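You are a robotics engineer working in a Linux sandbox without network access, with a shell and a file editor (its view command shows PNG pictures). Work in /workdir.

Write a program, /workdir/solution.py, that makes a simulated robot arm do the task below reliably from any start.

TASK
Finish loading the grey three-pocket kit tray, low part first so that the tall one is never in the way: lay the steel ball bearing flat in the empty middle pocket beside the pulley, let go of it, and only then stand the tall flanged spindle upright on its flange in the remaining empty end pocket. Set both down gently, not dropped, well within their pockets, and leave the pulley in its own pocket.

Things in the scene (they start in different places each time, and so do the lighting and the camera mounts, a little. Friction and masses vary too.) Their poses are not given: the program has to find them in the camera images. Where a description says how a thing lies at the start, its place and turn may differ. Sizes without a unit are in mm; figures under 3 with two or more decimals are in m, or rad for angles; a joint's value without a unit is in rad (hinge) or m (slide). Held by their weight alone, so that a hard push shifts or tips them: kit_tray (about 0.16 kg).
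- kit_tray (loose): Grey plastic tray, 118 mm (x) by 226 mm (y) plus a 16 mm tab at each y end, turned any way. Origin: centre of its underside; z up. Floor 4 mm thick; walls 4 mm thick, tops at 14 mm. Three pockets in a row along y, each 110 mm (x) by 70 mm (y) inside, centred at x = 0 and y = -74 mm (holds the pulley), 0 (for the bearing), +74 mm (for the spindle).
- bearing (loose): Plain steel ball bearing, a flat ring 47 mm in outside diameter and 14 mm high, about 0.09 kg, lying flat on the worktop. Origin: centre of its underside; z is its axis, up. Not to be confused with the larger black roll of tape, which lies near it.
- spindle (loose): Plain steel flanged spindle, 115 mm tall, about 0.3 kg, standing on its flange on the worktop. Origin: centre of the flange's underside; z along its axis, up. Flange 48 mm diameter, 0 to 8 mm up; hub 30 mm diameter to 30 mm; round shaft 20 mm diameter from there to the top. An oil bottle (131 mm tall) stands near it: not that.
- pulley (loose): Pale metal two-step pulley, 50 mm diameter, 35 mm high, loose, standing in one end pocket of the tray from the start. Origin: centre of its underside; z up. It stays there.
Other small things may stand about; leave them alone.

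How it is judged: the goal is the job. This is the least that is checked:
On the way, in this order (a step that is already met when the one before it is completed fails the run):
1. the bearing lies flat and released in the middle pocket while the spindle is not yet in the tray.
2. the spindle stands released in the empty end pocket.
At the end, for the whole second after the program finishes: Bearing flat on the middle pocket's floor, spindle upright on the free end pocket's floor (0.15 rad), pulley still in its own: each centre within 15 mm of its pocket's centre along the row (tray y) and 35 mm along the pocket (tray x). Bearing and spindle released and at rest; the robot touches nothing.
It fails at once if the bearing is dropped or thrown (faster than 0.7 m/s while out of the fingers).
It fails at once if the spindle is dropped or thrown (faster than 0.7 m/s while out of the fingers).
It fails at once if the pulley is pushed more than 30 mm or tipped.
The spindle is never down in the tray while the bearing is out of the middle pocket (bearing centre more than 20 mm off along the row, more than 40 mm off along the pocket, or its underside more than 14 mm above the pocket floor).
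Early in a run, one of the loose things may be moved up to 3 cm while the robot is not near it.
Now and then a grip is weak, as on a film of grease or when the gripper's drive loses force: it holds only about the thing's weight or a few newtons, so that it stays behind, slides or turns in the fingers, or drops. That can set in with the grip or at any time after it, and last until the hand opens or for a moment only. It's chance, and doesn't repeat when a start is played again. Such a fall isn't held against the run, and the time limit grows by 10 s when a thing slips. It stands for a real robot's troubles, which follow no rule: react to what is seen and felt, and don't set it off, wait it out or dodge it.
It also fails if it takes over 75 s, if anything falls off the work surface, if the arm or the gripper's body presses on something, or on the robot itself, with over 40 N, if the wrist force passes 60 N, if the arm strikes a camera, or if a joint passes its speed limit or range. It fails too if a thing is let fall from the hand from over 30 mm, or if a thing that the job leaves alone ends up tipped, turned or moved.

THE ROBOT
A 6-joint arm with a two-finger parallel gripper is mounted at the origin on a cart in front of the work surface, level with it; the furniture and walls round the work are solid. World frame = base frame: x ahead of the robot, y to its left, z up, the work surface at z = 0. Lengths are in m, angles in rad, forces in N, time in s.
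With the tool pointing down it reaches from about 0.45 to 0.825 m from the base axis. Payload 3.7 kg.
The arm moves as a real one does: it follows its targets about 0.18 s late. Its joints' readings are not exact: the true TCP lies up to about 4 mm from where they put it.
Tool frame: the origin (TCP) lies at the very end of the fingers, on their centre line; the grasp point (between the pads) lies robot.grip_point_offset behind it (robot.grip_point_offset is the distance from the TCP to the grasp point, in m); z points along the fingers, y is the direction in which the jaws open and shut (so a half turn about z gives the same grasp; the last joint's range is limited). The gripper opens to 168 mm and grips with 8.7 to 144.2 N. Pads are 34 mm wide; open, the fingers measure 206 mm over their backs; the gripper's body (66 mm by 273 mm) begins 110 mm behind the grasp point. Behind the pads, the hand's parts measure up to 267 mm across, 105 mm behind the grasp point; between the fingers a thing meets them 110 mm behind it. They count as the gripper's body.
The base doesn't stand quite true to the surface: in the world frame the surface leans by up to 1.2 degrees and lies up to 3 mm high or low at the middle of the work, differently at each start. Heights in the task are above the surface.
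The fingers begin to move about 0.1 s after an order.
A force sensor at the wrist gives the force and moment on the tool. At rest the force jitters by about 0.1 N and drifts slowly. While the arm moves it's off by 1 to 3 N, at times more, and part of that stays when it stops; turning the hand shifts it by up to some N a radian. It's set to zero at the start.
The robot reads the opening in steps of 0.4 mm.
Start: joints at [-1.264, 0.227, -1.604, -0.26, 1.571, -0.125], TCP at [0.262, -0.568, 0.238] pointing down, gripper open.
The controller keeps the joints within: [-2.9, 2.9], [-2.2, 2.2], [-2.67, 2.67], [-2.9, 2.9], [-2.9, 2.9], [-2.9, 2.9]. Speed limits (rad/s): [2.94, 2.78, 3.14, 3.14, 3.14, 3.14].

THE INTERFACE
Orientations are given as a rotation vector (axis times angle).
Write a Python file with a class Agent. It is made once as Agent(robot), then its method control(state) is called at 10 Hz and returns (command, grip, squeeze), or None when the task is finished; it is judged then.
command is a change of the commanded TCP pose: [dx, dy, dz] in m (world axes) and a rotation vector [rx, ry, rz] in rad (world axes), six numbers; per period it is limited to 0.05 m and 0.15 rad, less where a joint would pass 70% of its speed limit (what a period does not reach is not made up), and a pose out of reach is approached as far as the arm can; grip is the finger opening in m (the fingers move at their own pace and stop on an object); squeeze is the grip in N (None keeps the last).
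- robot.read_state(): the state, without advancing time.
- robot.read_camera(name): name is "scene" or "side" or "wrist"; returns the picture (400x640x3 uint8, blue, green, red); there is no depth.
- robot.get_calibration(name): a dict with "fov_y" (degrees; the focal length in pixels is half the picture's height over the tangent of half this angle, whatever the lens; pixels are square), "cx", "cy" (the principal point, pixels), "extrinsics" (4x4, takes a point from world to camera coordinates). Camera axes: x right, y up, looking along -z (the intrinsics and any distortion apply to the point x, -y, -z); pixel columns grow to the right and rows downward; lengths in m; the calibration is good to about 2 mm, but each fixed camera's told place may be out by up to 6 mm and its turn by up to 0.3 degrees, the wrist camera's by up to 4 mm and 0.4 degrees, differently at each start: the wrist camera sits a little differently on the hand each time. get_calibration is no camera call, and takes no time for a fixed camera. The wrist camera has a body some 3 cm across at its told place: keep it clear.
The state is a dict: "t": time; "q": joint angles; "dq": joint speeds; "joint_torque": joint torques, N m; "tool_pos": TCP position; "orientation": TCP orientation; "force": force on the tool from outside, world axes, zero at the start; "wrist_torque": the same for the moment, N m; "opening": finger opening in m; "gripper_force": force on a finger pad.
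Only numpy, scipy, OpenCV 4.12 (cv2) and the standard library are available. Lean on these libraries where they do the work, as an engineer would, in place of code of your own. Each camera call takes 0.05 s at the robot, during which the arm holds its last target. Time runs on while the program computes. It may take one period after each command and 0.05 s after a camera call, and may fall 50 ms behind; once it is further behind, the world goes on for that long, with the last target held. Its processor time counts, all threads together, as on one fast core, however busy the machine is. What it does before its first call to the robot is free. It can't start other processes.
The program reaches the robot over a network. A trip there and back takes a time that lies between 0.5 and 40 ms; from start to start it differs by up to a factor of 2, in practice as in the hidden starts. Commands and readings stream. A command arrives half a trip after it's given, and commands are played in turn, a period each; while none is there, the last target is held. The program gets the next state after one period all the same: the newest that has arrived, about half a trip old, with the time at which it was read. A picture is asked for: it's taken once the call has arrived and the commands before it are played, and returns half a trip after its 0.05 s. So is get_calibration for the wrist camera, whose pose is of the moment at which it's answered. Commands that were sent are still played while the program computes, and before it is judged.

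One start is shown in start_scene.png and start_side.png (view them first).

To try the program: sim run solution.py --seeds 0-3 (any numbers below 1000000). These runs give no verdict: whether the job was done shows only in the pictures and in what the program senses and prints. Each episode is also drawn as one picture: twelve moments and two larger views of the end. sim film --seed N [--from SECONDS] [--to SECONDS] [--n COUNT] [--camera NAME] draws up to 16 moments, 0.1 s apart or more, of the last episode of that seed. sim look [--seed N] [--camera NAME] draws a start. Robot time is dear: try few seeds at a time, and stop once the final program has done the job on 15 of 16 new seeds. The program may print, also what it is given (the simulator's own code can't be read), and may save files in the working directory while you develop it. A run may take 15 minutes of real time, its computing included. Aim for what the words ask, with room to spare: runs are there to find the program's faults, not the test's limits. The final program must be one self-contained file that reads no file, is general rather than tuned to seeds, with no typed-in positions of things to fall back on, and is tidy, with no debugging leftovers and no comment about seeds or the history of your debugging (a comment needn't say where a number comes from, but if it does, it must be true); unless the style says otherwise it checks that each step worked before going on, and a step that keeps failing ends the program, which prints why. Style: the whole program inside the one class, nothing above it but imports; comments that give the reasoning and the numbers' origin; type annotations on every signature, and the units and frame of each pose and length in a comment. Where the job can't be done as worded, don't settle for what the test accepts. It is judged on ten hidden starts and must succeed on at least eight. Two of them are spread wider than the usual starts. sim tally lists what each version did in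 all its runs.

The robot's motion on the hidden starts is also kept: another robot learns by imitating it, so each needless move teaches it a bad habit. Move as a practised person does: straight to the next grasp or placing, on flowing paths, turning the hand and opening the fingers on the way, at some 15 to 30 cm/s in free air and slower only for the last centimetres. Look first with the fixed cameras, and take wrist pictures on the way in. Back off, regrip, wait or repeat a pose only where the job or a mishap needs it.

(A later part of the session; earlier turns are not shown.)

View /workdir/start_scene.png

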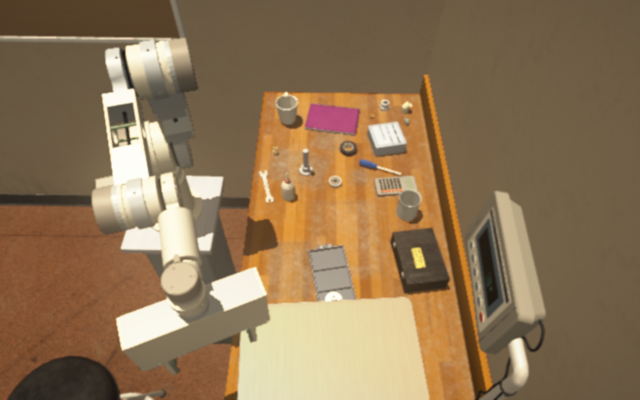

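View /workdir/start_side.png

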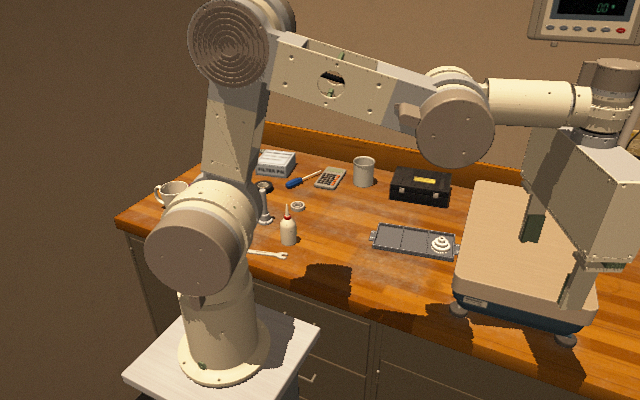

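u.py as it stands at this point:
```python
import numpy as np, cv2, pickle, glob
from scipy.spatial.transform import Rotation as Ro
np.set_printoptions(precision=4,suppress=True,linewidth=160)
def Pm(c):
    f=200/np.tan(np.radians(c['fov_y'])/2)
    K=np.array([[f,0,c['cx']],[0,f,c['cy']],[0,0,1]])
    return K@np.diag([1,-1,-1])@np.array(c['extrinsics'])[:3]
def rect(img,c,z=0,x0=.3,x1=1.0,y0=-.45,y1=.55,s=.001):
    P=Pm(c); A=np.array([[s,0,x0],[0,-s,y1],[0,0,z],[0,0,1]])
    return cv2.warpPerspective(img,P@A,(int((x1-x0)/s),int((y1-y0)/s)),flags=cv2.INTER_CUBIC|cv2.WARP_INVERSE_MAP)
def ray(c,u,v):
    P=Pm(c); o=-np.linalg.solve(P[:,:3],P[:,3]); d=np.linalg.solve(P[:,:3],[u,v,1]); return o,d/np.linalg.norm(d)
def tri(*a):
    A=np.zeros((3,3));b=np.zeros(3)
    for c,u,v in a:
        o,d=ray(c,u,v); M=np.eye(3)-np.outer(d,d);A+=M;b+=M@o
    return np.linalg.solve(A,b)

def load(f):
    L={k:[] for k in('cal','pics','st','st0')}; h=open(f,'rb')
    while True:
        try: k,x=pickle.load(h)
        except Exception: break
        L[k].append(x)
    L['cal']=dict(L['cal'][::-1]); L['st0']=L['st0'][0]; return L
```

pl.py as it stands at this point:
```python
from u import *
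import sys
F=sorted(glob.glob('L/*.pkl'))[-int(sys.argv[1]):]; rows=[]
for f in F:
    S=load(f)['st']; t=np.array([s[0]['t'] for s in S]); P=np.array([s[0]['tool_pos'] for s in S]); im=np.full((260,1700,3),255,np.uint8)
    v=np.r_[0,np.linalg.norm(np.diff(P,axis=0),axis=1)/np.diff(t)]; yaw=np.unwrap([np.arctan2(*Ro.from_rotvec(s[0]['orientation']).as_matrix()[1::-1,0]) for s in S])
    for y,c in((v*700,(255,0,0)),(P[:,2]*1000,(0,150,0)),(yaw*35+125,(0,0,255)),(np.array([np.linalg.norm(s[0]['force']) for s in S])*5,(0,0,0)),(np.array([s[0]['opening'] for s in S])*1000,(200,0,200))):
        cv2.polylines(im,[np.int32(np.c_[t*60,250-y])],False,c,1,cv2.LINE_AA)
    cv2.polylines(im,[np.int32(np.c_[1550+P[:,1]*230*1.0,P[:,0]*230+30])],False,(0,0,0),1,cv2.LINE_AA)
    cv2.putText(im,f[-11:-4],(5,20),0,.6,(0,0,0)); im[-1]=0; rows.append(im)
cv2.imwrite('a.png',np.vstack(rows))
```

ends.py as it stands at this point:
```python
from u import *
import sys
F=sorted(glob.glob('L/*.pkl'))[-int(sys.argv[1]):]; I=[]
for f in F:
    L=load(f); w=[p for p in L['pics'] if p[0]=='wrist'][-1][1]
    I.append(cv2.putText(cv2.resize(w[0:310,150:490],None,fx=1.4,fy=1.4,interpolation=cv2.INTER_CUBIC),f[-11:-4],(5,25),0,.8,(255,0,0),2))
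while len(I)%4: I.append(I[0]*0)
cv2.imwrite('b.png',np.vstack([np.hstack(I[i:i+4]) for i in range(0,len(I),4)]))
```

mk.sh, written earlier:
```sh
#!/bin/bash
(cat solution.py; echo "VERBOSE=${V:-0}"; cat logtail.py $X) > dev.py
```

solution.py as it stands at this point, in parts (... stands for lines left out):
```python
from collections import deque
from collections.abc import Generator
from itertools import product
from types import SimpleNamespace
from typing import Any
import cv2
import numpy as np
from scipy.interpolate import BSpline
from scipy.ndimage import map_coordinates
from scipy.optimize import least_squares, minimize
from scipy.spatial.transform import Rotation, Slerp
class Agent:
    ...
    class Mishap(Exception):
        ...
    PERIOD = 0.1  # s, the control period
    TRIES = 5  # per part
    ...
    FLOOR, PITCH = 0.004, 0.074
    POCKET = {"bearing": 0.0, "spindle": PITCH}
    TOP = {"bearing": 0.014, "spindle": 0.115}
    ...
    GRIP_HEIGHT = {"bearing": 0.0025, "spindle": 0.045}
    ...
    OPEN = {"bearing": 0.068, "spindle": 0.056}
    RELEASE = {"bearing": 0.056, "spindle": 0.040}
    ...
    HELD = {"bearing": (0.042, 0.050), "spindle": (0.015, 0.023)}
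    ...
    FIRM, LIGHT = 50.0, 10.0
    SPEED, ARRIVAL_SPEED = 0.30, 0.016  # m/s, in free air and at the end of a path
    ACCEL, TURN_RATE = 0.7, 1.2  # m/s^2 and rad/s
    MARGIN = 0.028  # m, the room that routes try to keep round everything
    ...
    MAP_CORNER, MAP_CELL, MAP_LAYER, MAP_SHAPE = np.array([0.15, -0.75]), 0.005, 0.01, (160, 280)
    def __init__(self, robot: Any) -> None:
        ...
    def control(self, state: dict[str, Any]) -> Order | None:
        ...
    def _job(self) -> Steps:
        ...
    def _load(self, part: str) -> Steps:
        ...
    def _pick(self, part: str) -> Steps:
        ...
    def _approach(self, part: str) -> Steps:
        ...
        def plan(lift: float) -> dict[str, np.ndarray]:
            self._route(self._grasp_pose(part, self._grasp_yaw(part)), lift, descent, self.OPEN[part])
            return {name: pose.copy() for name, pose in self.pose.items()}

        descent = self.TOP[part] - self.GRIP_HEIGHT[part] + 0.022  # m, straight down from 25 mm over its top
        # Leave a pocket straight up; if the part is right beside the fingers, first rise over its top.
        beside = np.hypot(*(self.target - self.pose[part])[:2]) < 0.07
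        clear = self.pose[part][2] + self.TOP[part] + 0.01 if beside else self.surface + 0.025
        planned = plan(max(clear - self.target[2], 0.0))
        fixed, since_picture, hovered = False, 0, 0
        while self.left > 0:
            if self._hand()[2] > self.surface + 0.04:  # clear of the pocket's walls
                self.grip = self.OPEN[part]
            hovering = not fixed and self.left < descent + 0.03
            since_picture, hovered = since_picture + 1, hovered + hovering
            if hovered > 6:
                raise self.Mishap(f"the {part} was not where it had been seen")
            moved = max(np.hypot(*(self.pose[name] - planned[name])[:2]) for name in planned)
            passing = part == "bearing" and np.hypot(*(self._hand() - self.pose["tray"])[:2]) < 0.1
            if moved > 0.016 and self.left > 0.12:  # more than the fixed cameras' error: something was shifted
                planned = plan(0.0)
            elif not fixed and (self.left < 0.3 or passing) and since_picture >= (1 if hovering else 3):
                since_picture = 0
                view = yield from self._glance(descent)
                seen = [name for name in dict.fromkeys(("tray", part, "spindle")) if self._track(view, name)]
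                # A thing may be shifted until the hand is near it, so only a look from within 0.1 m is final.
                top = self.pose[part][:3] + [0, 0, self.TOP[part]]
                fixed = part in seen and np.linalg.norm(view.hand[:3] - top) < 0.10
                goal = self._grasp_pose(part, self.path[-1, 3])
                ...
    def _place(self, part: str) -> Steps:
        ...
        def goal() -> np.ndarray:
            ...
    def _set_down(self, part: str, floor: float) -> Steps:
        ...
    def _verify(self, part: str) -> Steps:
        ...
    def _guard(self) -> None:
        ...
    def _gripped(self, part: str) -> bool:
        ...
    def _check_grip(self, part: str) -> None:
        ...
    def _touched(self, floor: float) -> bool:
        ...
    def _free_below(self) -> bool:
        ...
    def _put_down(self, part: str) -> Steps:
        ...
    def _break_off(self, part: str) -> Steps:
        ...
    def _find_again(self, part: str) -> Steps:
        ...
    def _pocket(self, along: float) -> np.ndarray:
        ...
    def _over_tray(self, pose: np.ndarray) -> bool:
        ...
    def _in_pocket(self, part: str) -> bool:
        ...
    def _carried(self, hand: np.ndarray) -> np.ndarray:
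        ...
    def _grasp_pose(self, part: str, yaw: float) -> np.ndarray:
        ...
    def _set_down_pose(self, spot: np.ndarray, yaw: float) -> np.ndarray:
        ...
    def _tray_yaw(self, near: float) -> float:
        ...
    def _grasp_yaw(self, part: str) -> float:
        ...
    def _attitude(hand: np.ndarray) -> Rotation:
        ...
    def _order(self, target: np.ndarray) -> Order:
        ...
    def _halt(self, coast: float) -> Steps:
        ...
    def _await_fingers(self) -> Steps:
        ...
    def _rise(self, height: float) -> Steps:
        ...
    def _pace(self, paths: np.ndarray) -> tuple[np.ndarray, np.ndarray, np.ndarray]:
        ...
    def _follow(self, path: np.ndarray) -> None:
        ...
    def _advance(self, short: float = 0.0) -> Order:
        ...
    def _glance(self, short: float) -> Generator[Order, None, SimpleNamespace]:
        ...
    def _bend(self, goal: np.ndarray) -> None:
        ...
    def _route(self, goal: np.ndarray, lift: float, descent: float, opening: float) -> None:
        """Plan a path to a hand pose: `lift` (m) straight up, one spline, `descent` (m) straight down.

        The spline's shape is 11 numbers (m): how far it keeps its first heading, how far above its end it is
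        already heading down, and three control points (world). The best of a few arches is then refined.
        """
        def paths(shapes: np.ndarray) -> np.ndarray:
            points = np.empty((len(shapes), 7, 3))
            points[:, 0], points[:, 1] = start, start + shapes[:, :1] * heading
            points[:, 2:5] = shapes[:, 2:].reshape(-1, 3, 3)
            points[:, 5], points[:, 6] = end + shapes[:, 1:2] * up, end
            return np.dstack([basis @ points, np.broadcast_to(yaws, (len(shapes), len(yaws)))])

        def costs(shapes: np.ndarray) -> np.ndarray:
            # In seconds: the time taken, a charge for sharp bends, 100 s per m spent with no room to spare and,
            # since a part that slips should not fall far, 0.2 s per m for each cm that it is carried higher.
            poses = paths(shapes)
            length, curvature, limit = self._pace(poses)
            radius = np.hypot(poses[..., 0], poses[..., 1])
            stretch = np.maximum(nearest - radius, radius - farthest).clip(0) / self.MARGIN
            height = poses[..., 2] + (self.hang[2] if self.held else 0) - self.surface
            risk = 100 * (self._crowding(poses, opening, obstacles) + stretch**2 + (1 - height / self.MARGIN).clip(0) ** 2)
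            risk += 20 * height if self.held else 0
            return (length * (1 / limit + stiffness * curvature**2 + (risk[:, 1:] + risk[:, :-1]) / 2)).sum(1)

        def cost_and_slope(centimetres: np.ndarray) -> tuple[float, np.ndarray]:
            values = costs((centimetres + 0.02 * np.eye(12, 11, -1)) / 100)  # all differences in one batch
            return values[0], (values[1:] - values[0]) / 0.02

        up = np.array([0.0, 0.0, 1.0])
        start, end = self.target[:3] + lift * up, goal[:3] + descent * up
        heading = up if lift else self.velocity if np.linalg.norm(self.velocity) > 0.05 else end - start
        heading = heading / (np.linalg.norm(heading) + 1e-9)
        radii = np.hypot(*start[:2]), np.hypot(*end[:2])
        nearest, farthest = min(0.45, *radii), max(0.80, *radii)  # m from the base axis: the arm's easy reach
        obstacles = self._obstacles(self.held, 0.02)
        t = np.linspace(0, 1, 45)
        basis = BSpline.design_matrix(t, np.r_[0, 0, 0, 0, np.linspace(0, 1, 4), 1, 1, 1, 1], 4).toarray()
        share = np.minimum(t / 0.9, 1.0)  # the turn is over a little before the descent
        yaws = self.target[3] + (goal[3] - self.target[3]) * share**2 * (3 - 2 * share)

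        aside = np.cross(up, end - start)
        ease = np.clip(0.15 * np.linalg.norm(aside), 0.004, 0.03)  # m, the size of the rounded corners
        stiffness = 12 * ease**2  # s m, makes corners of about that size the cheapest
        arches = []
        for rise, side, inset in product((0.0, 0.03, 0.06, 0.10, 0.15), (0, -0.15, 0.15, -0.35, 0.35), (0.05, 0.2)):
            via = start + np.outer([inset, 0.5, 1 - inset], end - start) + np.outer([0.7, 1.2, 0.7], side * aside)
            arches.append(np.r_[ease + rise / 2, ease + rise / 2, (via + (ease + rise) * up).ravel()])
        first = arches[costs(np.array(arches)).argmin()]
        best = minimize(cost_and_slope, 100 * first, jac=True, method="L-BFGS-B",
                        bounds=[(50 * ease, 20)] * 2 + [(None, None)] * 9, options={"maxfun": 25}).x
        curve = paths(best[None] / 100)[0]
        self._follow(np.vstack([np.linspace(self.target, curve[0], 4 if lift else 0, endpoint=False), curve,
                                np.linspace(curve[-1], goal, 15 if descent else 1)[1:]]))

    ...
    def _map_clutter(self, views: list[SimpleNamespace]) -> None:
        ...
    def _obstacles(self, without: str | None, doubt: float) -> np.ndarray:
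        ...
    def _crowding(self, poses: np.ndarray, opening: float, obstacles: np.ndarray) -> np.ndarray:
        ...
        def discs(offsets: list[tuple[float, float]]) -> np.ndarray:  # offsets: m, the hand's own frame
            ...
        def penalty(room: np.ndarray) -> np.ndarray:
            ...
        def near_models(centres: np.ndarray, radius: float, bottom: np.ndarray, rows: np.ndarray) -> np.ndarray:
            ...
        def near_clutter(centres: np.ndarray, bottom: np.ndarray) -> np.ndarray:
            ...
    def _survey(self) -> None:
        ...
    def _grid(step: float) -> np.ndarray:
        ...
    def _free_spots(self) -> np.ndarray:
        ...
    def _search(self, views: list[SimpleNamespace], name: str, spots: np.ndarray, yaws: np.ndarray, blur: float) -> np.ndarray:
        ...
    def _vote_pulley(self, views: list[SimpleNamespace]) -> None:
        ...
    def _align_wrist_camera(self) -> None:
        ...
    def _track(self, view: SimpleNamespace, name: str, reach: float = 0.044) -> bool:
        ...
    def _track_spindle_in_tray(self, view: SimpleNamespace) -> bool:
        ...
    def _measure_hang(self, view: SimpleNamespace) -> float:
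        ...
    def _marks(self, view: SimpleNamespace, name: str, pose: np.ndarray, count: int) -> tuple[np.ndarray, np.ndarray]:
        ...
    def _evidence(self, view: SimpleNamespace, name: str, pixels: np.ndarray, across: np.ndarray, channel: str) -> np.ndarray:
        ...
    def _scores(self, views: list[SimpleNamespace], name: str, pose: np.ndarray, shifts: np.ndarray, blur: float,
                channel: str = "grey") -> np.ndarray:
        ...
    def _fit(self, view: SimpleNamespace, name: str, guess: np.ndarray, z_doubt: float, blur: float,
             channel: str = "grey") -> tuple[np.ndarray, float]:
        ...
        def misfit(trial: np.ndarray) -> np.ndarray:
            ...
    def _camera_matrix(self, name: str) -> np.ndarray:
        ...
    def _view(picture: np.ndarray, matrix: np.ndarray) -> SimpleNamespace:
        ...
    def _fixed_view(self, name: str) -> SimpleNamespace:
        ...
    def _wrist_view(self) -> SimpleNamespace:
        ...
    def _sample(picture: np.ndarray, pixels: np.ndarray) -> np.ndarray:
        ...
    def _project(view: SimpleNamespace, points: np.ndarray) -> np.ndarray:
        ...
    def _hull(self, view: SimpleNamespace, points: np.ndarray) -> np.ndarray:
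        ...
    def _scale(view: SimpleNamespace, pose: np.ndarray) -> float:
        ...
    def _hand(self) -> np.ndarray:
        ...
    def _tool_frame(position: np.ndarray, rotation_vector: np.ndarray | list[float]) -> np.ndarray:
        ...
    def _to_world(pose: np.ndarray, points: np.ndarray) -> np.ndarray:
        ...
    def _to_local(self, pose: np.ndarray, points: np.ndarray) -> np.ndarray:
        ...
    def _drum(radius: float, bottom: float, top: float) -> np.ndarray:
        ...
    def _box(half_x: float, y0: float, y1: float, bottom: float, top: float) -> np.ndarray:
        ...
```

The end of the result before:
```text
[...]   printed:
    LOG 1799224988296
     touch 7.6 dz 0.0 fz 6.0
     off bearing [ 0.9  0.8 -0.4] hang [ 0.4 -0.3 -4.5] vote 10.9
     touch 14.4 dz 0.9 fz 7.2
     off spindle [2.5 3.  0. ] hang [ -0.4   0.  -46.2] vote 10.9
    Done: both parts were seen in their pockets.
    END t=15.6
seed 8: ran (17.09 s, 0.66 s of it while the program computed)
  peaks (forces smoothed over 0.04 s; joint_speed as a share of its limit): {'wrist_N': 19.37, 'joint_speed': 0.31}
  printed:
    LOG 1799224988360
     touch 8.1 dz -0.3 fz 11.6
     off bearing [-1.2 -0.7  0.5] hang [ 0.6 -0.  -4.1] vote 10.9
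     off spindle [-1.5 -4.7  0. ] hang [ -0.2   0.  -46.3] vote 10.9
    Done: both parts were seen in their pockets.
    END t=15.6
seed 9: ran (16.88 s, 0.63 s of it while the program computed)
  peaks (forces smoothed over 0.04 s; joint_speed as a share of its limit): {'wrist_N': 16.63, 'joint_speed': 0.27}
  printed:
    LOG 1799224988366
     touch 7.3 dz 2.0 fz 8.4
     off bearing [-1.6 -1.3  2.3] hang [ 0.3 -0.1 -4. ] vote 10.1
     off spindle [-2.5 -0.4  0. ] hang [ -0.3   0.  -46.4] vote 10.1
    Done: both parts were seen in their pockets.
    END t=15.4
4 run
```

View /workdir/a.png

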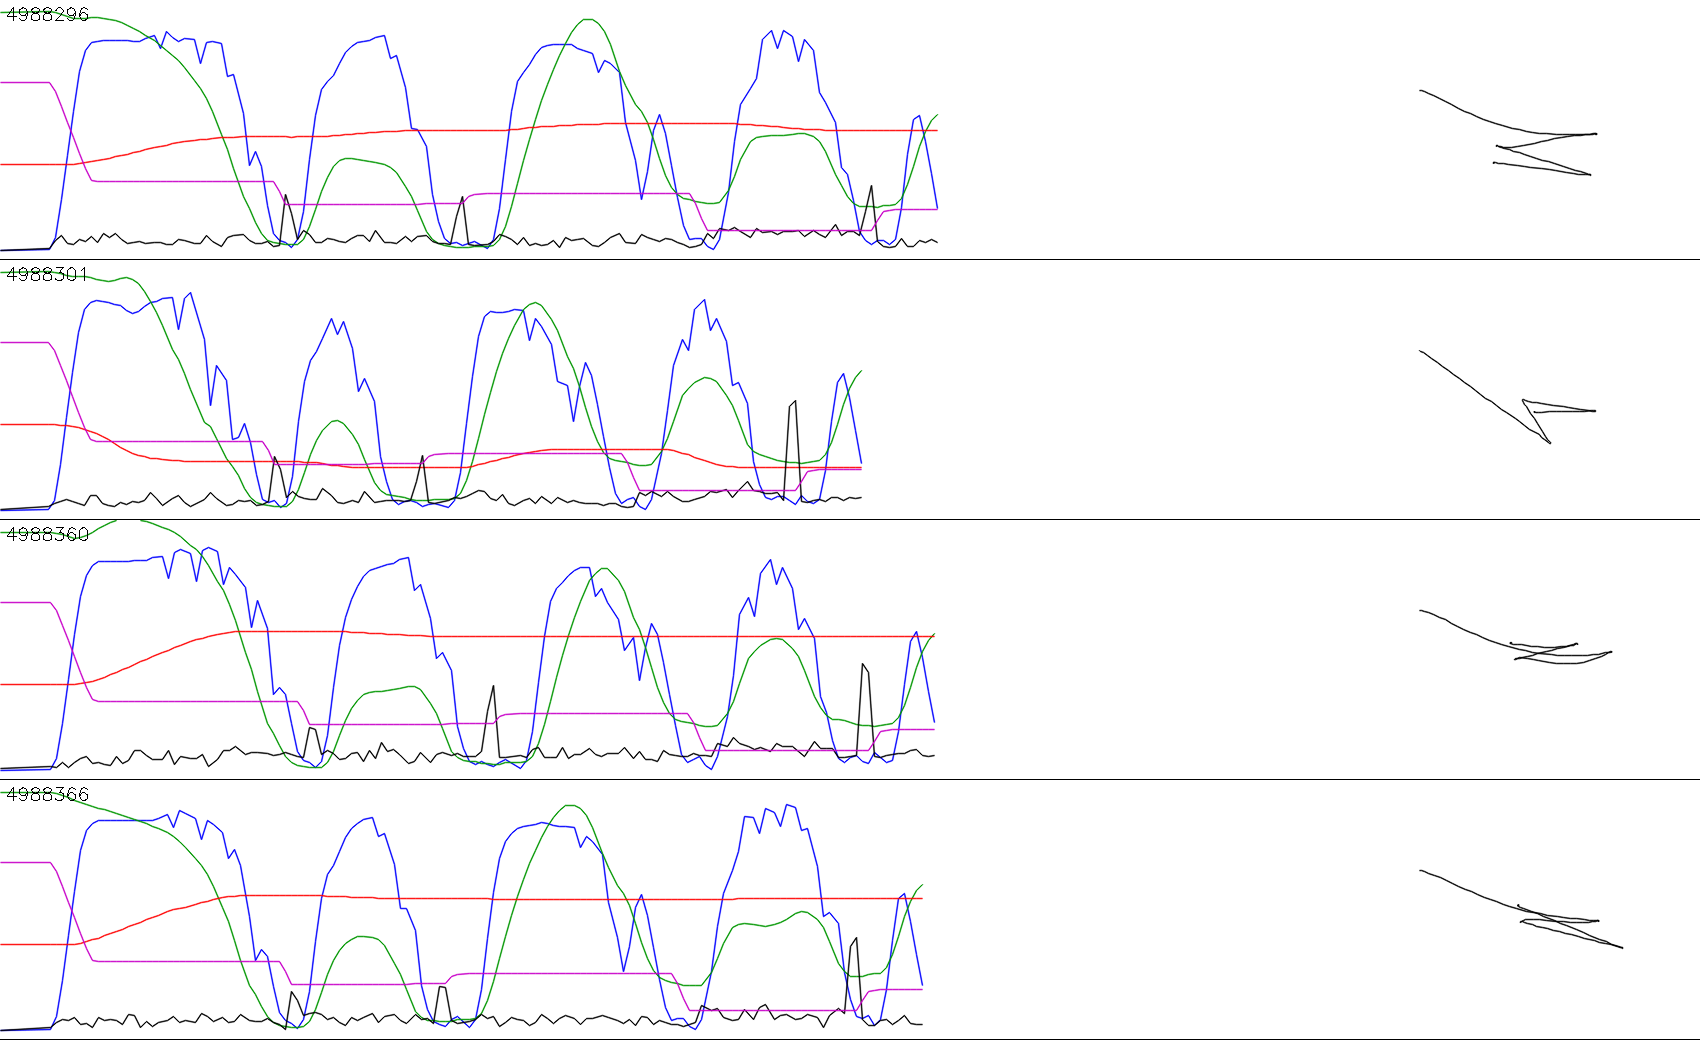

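```bash
cd /workdir; python3 - <<'E'
s=open('solution.py').read()
def rep(a,b):
    global s
    assert s.count(a)==1,a
    s=s.replace(a,b)
rep("stiffness = 12 * ease**2  # s m, makes corners of about that size the cheapest","stiffness = (1.5 if self.held else 3.0) * ease**2  # s m; tighter corners keep a carried part low")
rep("product((0.0, 0.03, 0.06, 0.10, 0.15),","product((0.0, 0.03, 0.06, 0.09, 0.13, 0.18),")
rep("np.r_[ease + rise / 2, ease + rise / 2, (via + (ease + rise) * up).ravel()]","np.r_[ease + rise / 3, ease + rise / 3, (via + rise * up).ravel()]")
rep('"maxfun": 25','"maxfun": 32')
rep('''                # A thing may be shifted until the hand is near it, so only a look from within 0.1 m is final.
                top = self.pose[part][:3] + [0, 0, self.TOP[part]]
                fixed = part in seen and np.linalg.norm(view.hand[:3] - top) < 0.10
''','''                # Early in the run a thing may be shifted until the hand is near, so only a close look is final.
                distance = np.linalg.norm(view.hand[:3] - self.pose[part][:3] - [0, 0, self.TOP[part]])
                fixed = part in seen and distance < (0.10 if part == "bearing" else 0.17)
''')
open('solution.py','w').write(s)
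E
cat > t3.py <<'E'
from u import *
from solution import Agent
import time
class R:
    def __init__(s,D): s.D=D
    def read_state(s): return s.D['st']
    def read_camera(s,n): return s.D[n][0]
    def get_calibration(s,n): return s.D[n][1]
tiles=[];TT=[]
for f in sorted(glob.glob('d/s*')):
    A=Agent(R(pickle.load(open(f,'rb')))); A._survey(); im=np.full((270,480,3),255,np.uint8); H=[]
    for part in('bearing','spindle'):
        y=A._grasp_yaw(part); g=A._grasp_pose(part,y)
        for k in(0,1):
            t=time.time()
            if k==0: op=A.OPEN[part]; d=A.TOP[part]-A.GRIP_HEIGHT[part]+.022; A._route(g,max(.025-A.target[2],0),d,op)
            else:
                op=.045 if part=='bearing' else .019;d=.018
                A.held=part;A.hang=np.array([0,0,-A.GRIP_HEIGHT[part]]);A._route(A._set_down_pose(A._pocket(A.POCKET[part]),A._tray_yaw(y)),.01,.018,op)
            TT.append(time.time()-t)
            mid=A.path[(A.arc>.03)&(A.arc<A.arc[-1]-d-.01)]; ob=A._obstacles(part,0.); cl=28
            for m in (28,22,16,12,8,4,1):
                A.MARGIN=m/1000
                if A._crowding(mid,op,ob).max()==0: break
            else: m=0
            A.MARGIN=.028
            h=np.r_[0,np.cumsum(np.hypot(*np.diff(A.path[:,:2],axis=0).T))]
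            cv2.polylines(im,[np.int32(np.c_[h*450+10,265-A.path[:,2]*1000*.9])],False,[(0,140,255),(255,0,255),(0,160,0),(255,0,0)][len(H)],1,cv2.LINE_AA)
            n=0
            while A.left>0: A._advance();n+=1
            A._order(A.target); H.append('%d@%3d c%2d'%(n,A.path[:,2].max()*1000,m))
        A.held=None;A.pose[part]=np.append(A._pocket(A.POCKET[part]),0)
    print(H); tiles.append(im)
print(np.mean(TT),np.max(TT))
cv2.imwrite('a.png',np.vstack([np.hstack(tiles[4*i:4*i+4]) for i in range(5)]))
E
python3 t3.py
```

View /workdir/a.png

```text
['36@238 c28', '19@ 73 c22', '25@174 c16', '21@113 c22']
['37@237 c28', '20@ 72 c22', '22@165 c16', '17@ 94 c16']
['41@237 c28', '27@142 c16', '25@179 c16', '18@ 91 c16']
['41@237 c22', '33@142 c16', '31@187 c16', '27@ 93 c22']
['38@237 c22', '24@ 72 c22', '32@191 c16', '27@113 c22']
['39@237 c28', '22@ 54 c16', '24@174 c16', '17@ 93 c16']
['42@237 c28', '34@147 c16', '31@153 c16', '25@ 91 c16']
['39@237 c28', '30@ 51 c22', '29@185 c16', '24@112 c22']
['38@237 c22', '31@142 c16', '27@184 c16', '23@ 94 c22']
['38@237 c28', '28@ 74 c16', '28@187 c16', '23@ 93 c22']
['37@237 c22', '21@ 48 c22', '33@144 c16', '26@ 89 c16']
['41@237 c28', '25@ 57 c22', '24@174 c16', '16@ 93 c16']
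['37@237 c28', '25@101 c16', '25@177 c16', '18@ 91 c16']
['40@237 c22', '25@ 48 c22', '31@161 c16', '25@ 89 c22']
['41@237 c28', '31@ 51 c22', '26@176 c16', '20@ 89 c16']
['46@237 c16', '29@145 c22', '24@171 c22', '20@115 c16']
['42@237 c22', '29@ 51 c22', '31@144 c16', '25@ 89 c22']
['33@237 c28', '19@ 48 c16', '24@173 c16', '17@ 95 c16']
['34@237 c28', '20@ 46 c16', '32@147 c16', '25@ 89 c22']
['35@237 c28', '18@ 47 c16', '26@178 c16', '20@ 90 c22']
['40@237 c28', '24@ 76 c16', '25@176 c16', '22@ 92 c22']
['37@237 c22', '29@ 54 c22', '26@180 c16', '23@ 92 c22']
['38@237 c28', '30@ 91 c16', '30@189 c16', '26@ 92 c22']
['36@237 c28', '20@ 73 c22', '22@165 c16', '18@ 99 c22']
['36@237 c28', '24@ 68 c22', '35@186 c16', '31@108 c22']
['41@238 c28', '24@ 53 c16', '22@169 c16', '15@ 89 c16']
['41@237 c28', '31@166 c22', '29@153 c16', '22@ 94 c22']
['38@237 c28', '22@ 48 c22', '35@199 c22', '30@ 92 c16']
0.11999418480055672 0.21864080429077148
```

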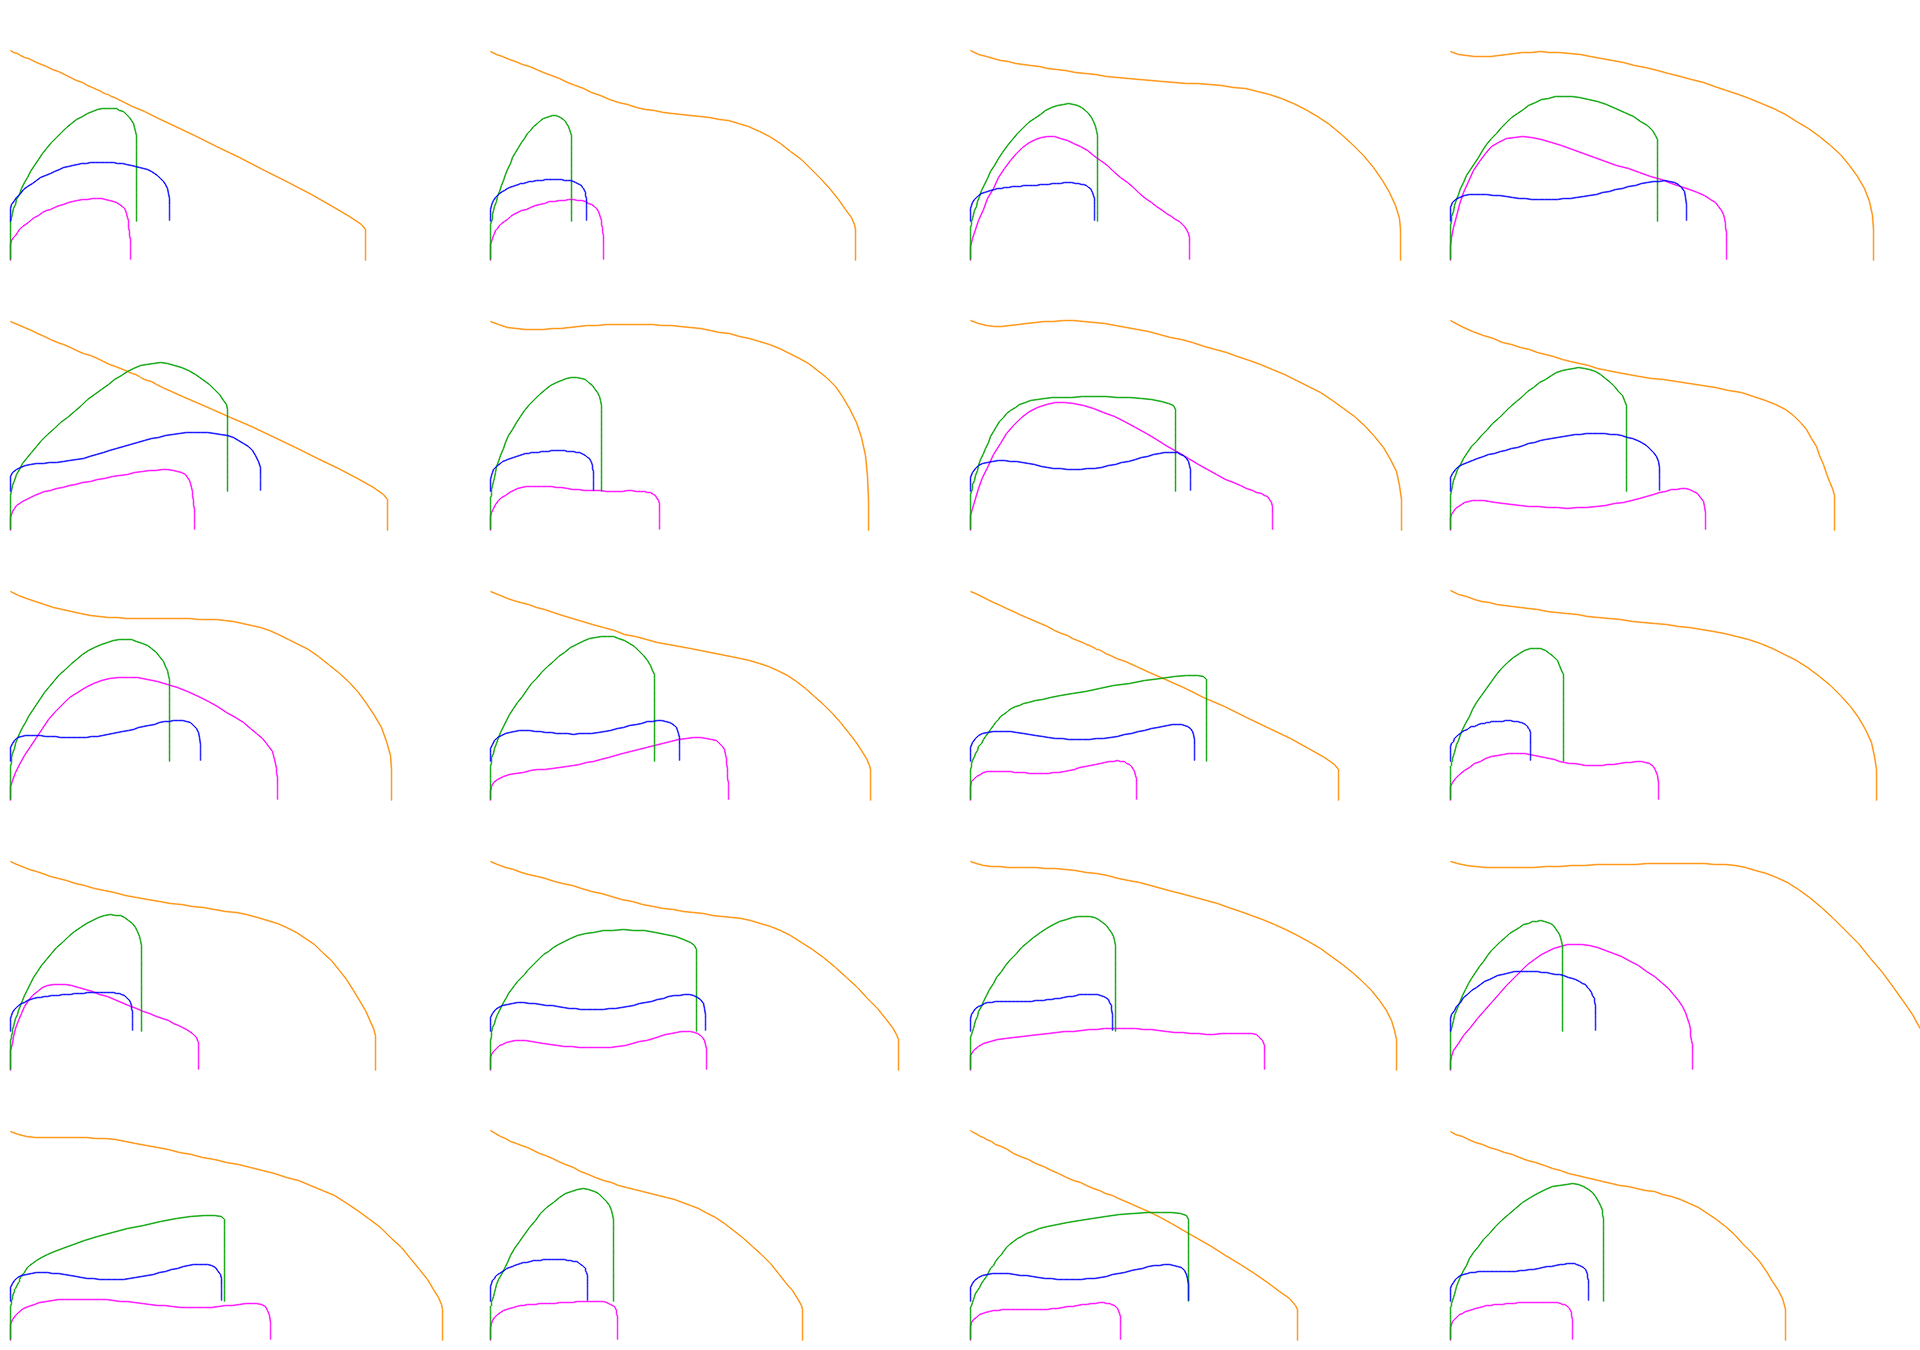

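```bash
cd /workdir; python3 - <<'E'
s=open('solution.py').read()
def rep(a,b):
    global s
    assert s.count(a)==1,a
    s=s.replace(a,b)
rep('''            poses = paths(shapes)
''','''            poses = paths(shapes)
            poses = np.hstack([poses, poses[:, -1:] - [0, 0, 0.002, 0]])  # the join to the descent is a bend too
''')
open('solution.py','w').write(s)
E
python3 t3.py | awk '{print}' | tail -12; ./mk.sh; for s in 14 16 20 21; do sim run dev.py --seeds $s | grep -v drawn & done; wait; for s in 28 30 31 33; do sim run dev.py --seeds $s | grep -v drawn ; done; python3 pl.py 8; python3 ends.py 8
```

View /workdir/b.png

```text
['32@237 c28', '19@ 48 c16', '24@171 c16', '17@ 96 c22']
['33@237 c28', '20@ 46 c16', '31@186 c22', '25@ 89 c16']
['34@237 c28', '18@ 47 c16', '26@176 c16', '19@ 90 c16']
['40@237 c28', '24@ 74 c16', '25@174 c16', '22@ 94 c22']
['37@237 c28', '29@ 55 c22', '26@175 c16', '23@ 92 c22']
['37@237 c28', '30@ 90 c16', '30@181 c16', '26@ 93 c22']
['36@237 c28', '20@ 73 c22', '22@163 c16', '18@ 97 c16']
['35@237 c28', '24@ 68 c22', '35@182 c16', '31@106 c16']
['41@238 c28', '24@ 54 c16', '23@167 c16', '14@ 89 c16']
['41@237 c28', '31@167 c22', '29@180 c16', '22@ 90 c16']
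['37@237 c28', '22@ 47 c22', '34@193 c16', '30@ 91 c16']
0.12646254471370152 0.2542307376861572
seed 21: ran (18.23 s, 0.84 s of it while the program computed)
  peaks (forces smoothed over 0.04 s; joint_speed as a share of its limit): {'wrist_N': 12.06, 'joint_speed': 0.27}
  printed:
    LOG 1799225189071
     touch 8.7 dz -0.1 fz 9.6
     off bearing [-0.1  1.5  0.8] hang [ 0.2 -0.  -3.9] vote 11.1
     touch 15.5 dz 0.9 fz 5.2
     off spindle [-1.1  2.5  0. ] hang [ -0.9   0.  -46.5] vote 11.1
    Done: both parts were seen in their pockets.
    END t=16.7
1 run
seed 14: ran (17.73 s, 0.69 s of it while the program computed)
  peaks (forces smoothed over 0.04 s; joint_speed as a share of its limit): {'wrist_N': 18.01, 'joint_speed': 0.37}
  printed:
    LOG 1799225189110
     touch 7.3 dz 1.7 fz 10.7
     off bearing [-0.4  0.1  2.1] hang [ 0.3 -0.2 -4.9] vote 10.1
     off spindle [-5.  -0.3  0. ] hang [ -0.1   0.  -46.1] vote 10.1
    Done: both parts were seen in their pockets.
    END t=16.2
1 run
seed 20: ran (16.22 s, 0.62 s of it while the program computed)
  peaks (forces smoothed over 0.04 s; joint_speed as a share of its limit): {'wrist_N': 21.26, 'joint_speed': 0.36}
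  printed:
    LOG 1799225189062
     off bearing [ 1.2 -0.9 -0.5] hang [ 0.6 -0.8 -3.7] vote 11.7
     off spindle [-0.7 -3.7  0. ] hang [ -0.1  -0.  -45.8] vote 11.7
    Done: both parts were seen in their pockets.
    END t=14.7
1 run
seed 16: ran (18.64 s, 0.84 s of it while the program computed)
  peaks (forces smoothed over 0.04 s; joint_speed as a share of its limit): {'wrist_N': 13.3, 'joint_speed': 0.3}
  printed:
    LOG 1799225189219
     touch 9.2 dz 1.1 fz 4.2
     off bearing [1.3 0.3 0.8] hang [ 1.4 -0.2 -3.4] vote 5.2
     touch 15.9 dz -3.2 fz 3.9
     off spindle [1.1 1.8 0. ] hang [ -0.2   0.  -46.2] vote 6.4
    Done: both parts were seen in their pockets.
    END t=17.1
1 run
seed 28: ran (18.09 s, 0.72 s of it while the program computed)
  peaks (forces smoothed over 0.04 s; joint_speed as a share of its limit): {'wrist_N': 19.42, 'joint_speed': 0.3}
  printed:
    LOG 1799225253603
     off bearing [ 0.2  0.9 -1.7] hang [-1.2  0.1 -7. ] vote 9.7
     off spindle [-0.6  3.2  0. ] hang [ -0.5  -0.  -46.6] vote 9.7
    Done: both parts were seen in their pockets.
    END t=16.6
1 run
seed 30: ran (18.21 s, 0.72 s of it while the program computed)
  peaks (forces smoothed over 0.04 s; joint_speed as a share of its limit): {'wrist_N': 17.48, 'joint_speed': 0.44}
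  printed:
    LOG 1799225323229
     touch 7.8 dz -1.6 fz 9.7
     off bearing [ 0.6 -1.2 -1.6] hang [ 0.8 -0.9 -3.5] vote 9.9
     touch 15.5 dz 1.9 fz 9.8
     off spindle [-0.7 -3.3  0. ] hang [ -0.3  -0.  -46.5] vote 9.9
    Done: both parts were seen in their pockets.
    END t=16.7
1 run
seed 31: ran (15.35 s, 0.57 s of it while the program computed)
  peaks (forces smoothed over 0.04 s; joint_speed as a share of its limit): {'wrist_N': 21.26, 'joint_speed': 0.34}
  printed:
    LOG 1799225390626
     touch 6.7 dz -1.2 fz 7.2
     off bearing [ 0.8 -0.2 -0.3] hang [-0.2 -0.1 -5.7] vote 8.3
     off spindle [ 0.2 -3.2  0. ] hang [ -0.4  -0.  -46.1] vote 8.3
    Done: both parts were seen in their pockets.
    END t=13.8
1 run
seed 33: ran (18.17 s, 0.54 s of it while the program computed)
  peaks (forces smoothed over 0.04 s; joint_speed as a share of its limit): {'wrist_N': 20.1, 'joint_speed': 0.51}
  printed:
    LOG 1799225444003
     touch 8.6 dz -0.3 fz 9.9
     off bearing [1.3 1.5 1.9] hang [-0.4 -1.  -4.7] vote 11.8
     touch 15.4 dz 1.3 fz 11.7
     off spindle [2.8 2.  0. ] hang [ -0.4   0.  -46.8] vote 11.8
    Done: both parts were seen in their pockets.
    END t=16.6
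1 run
```

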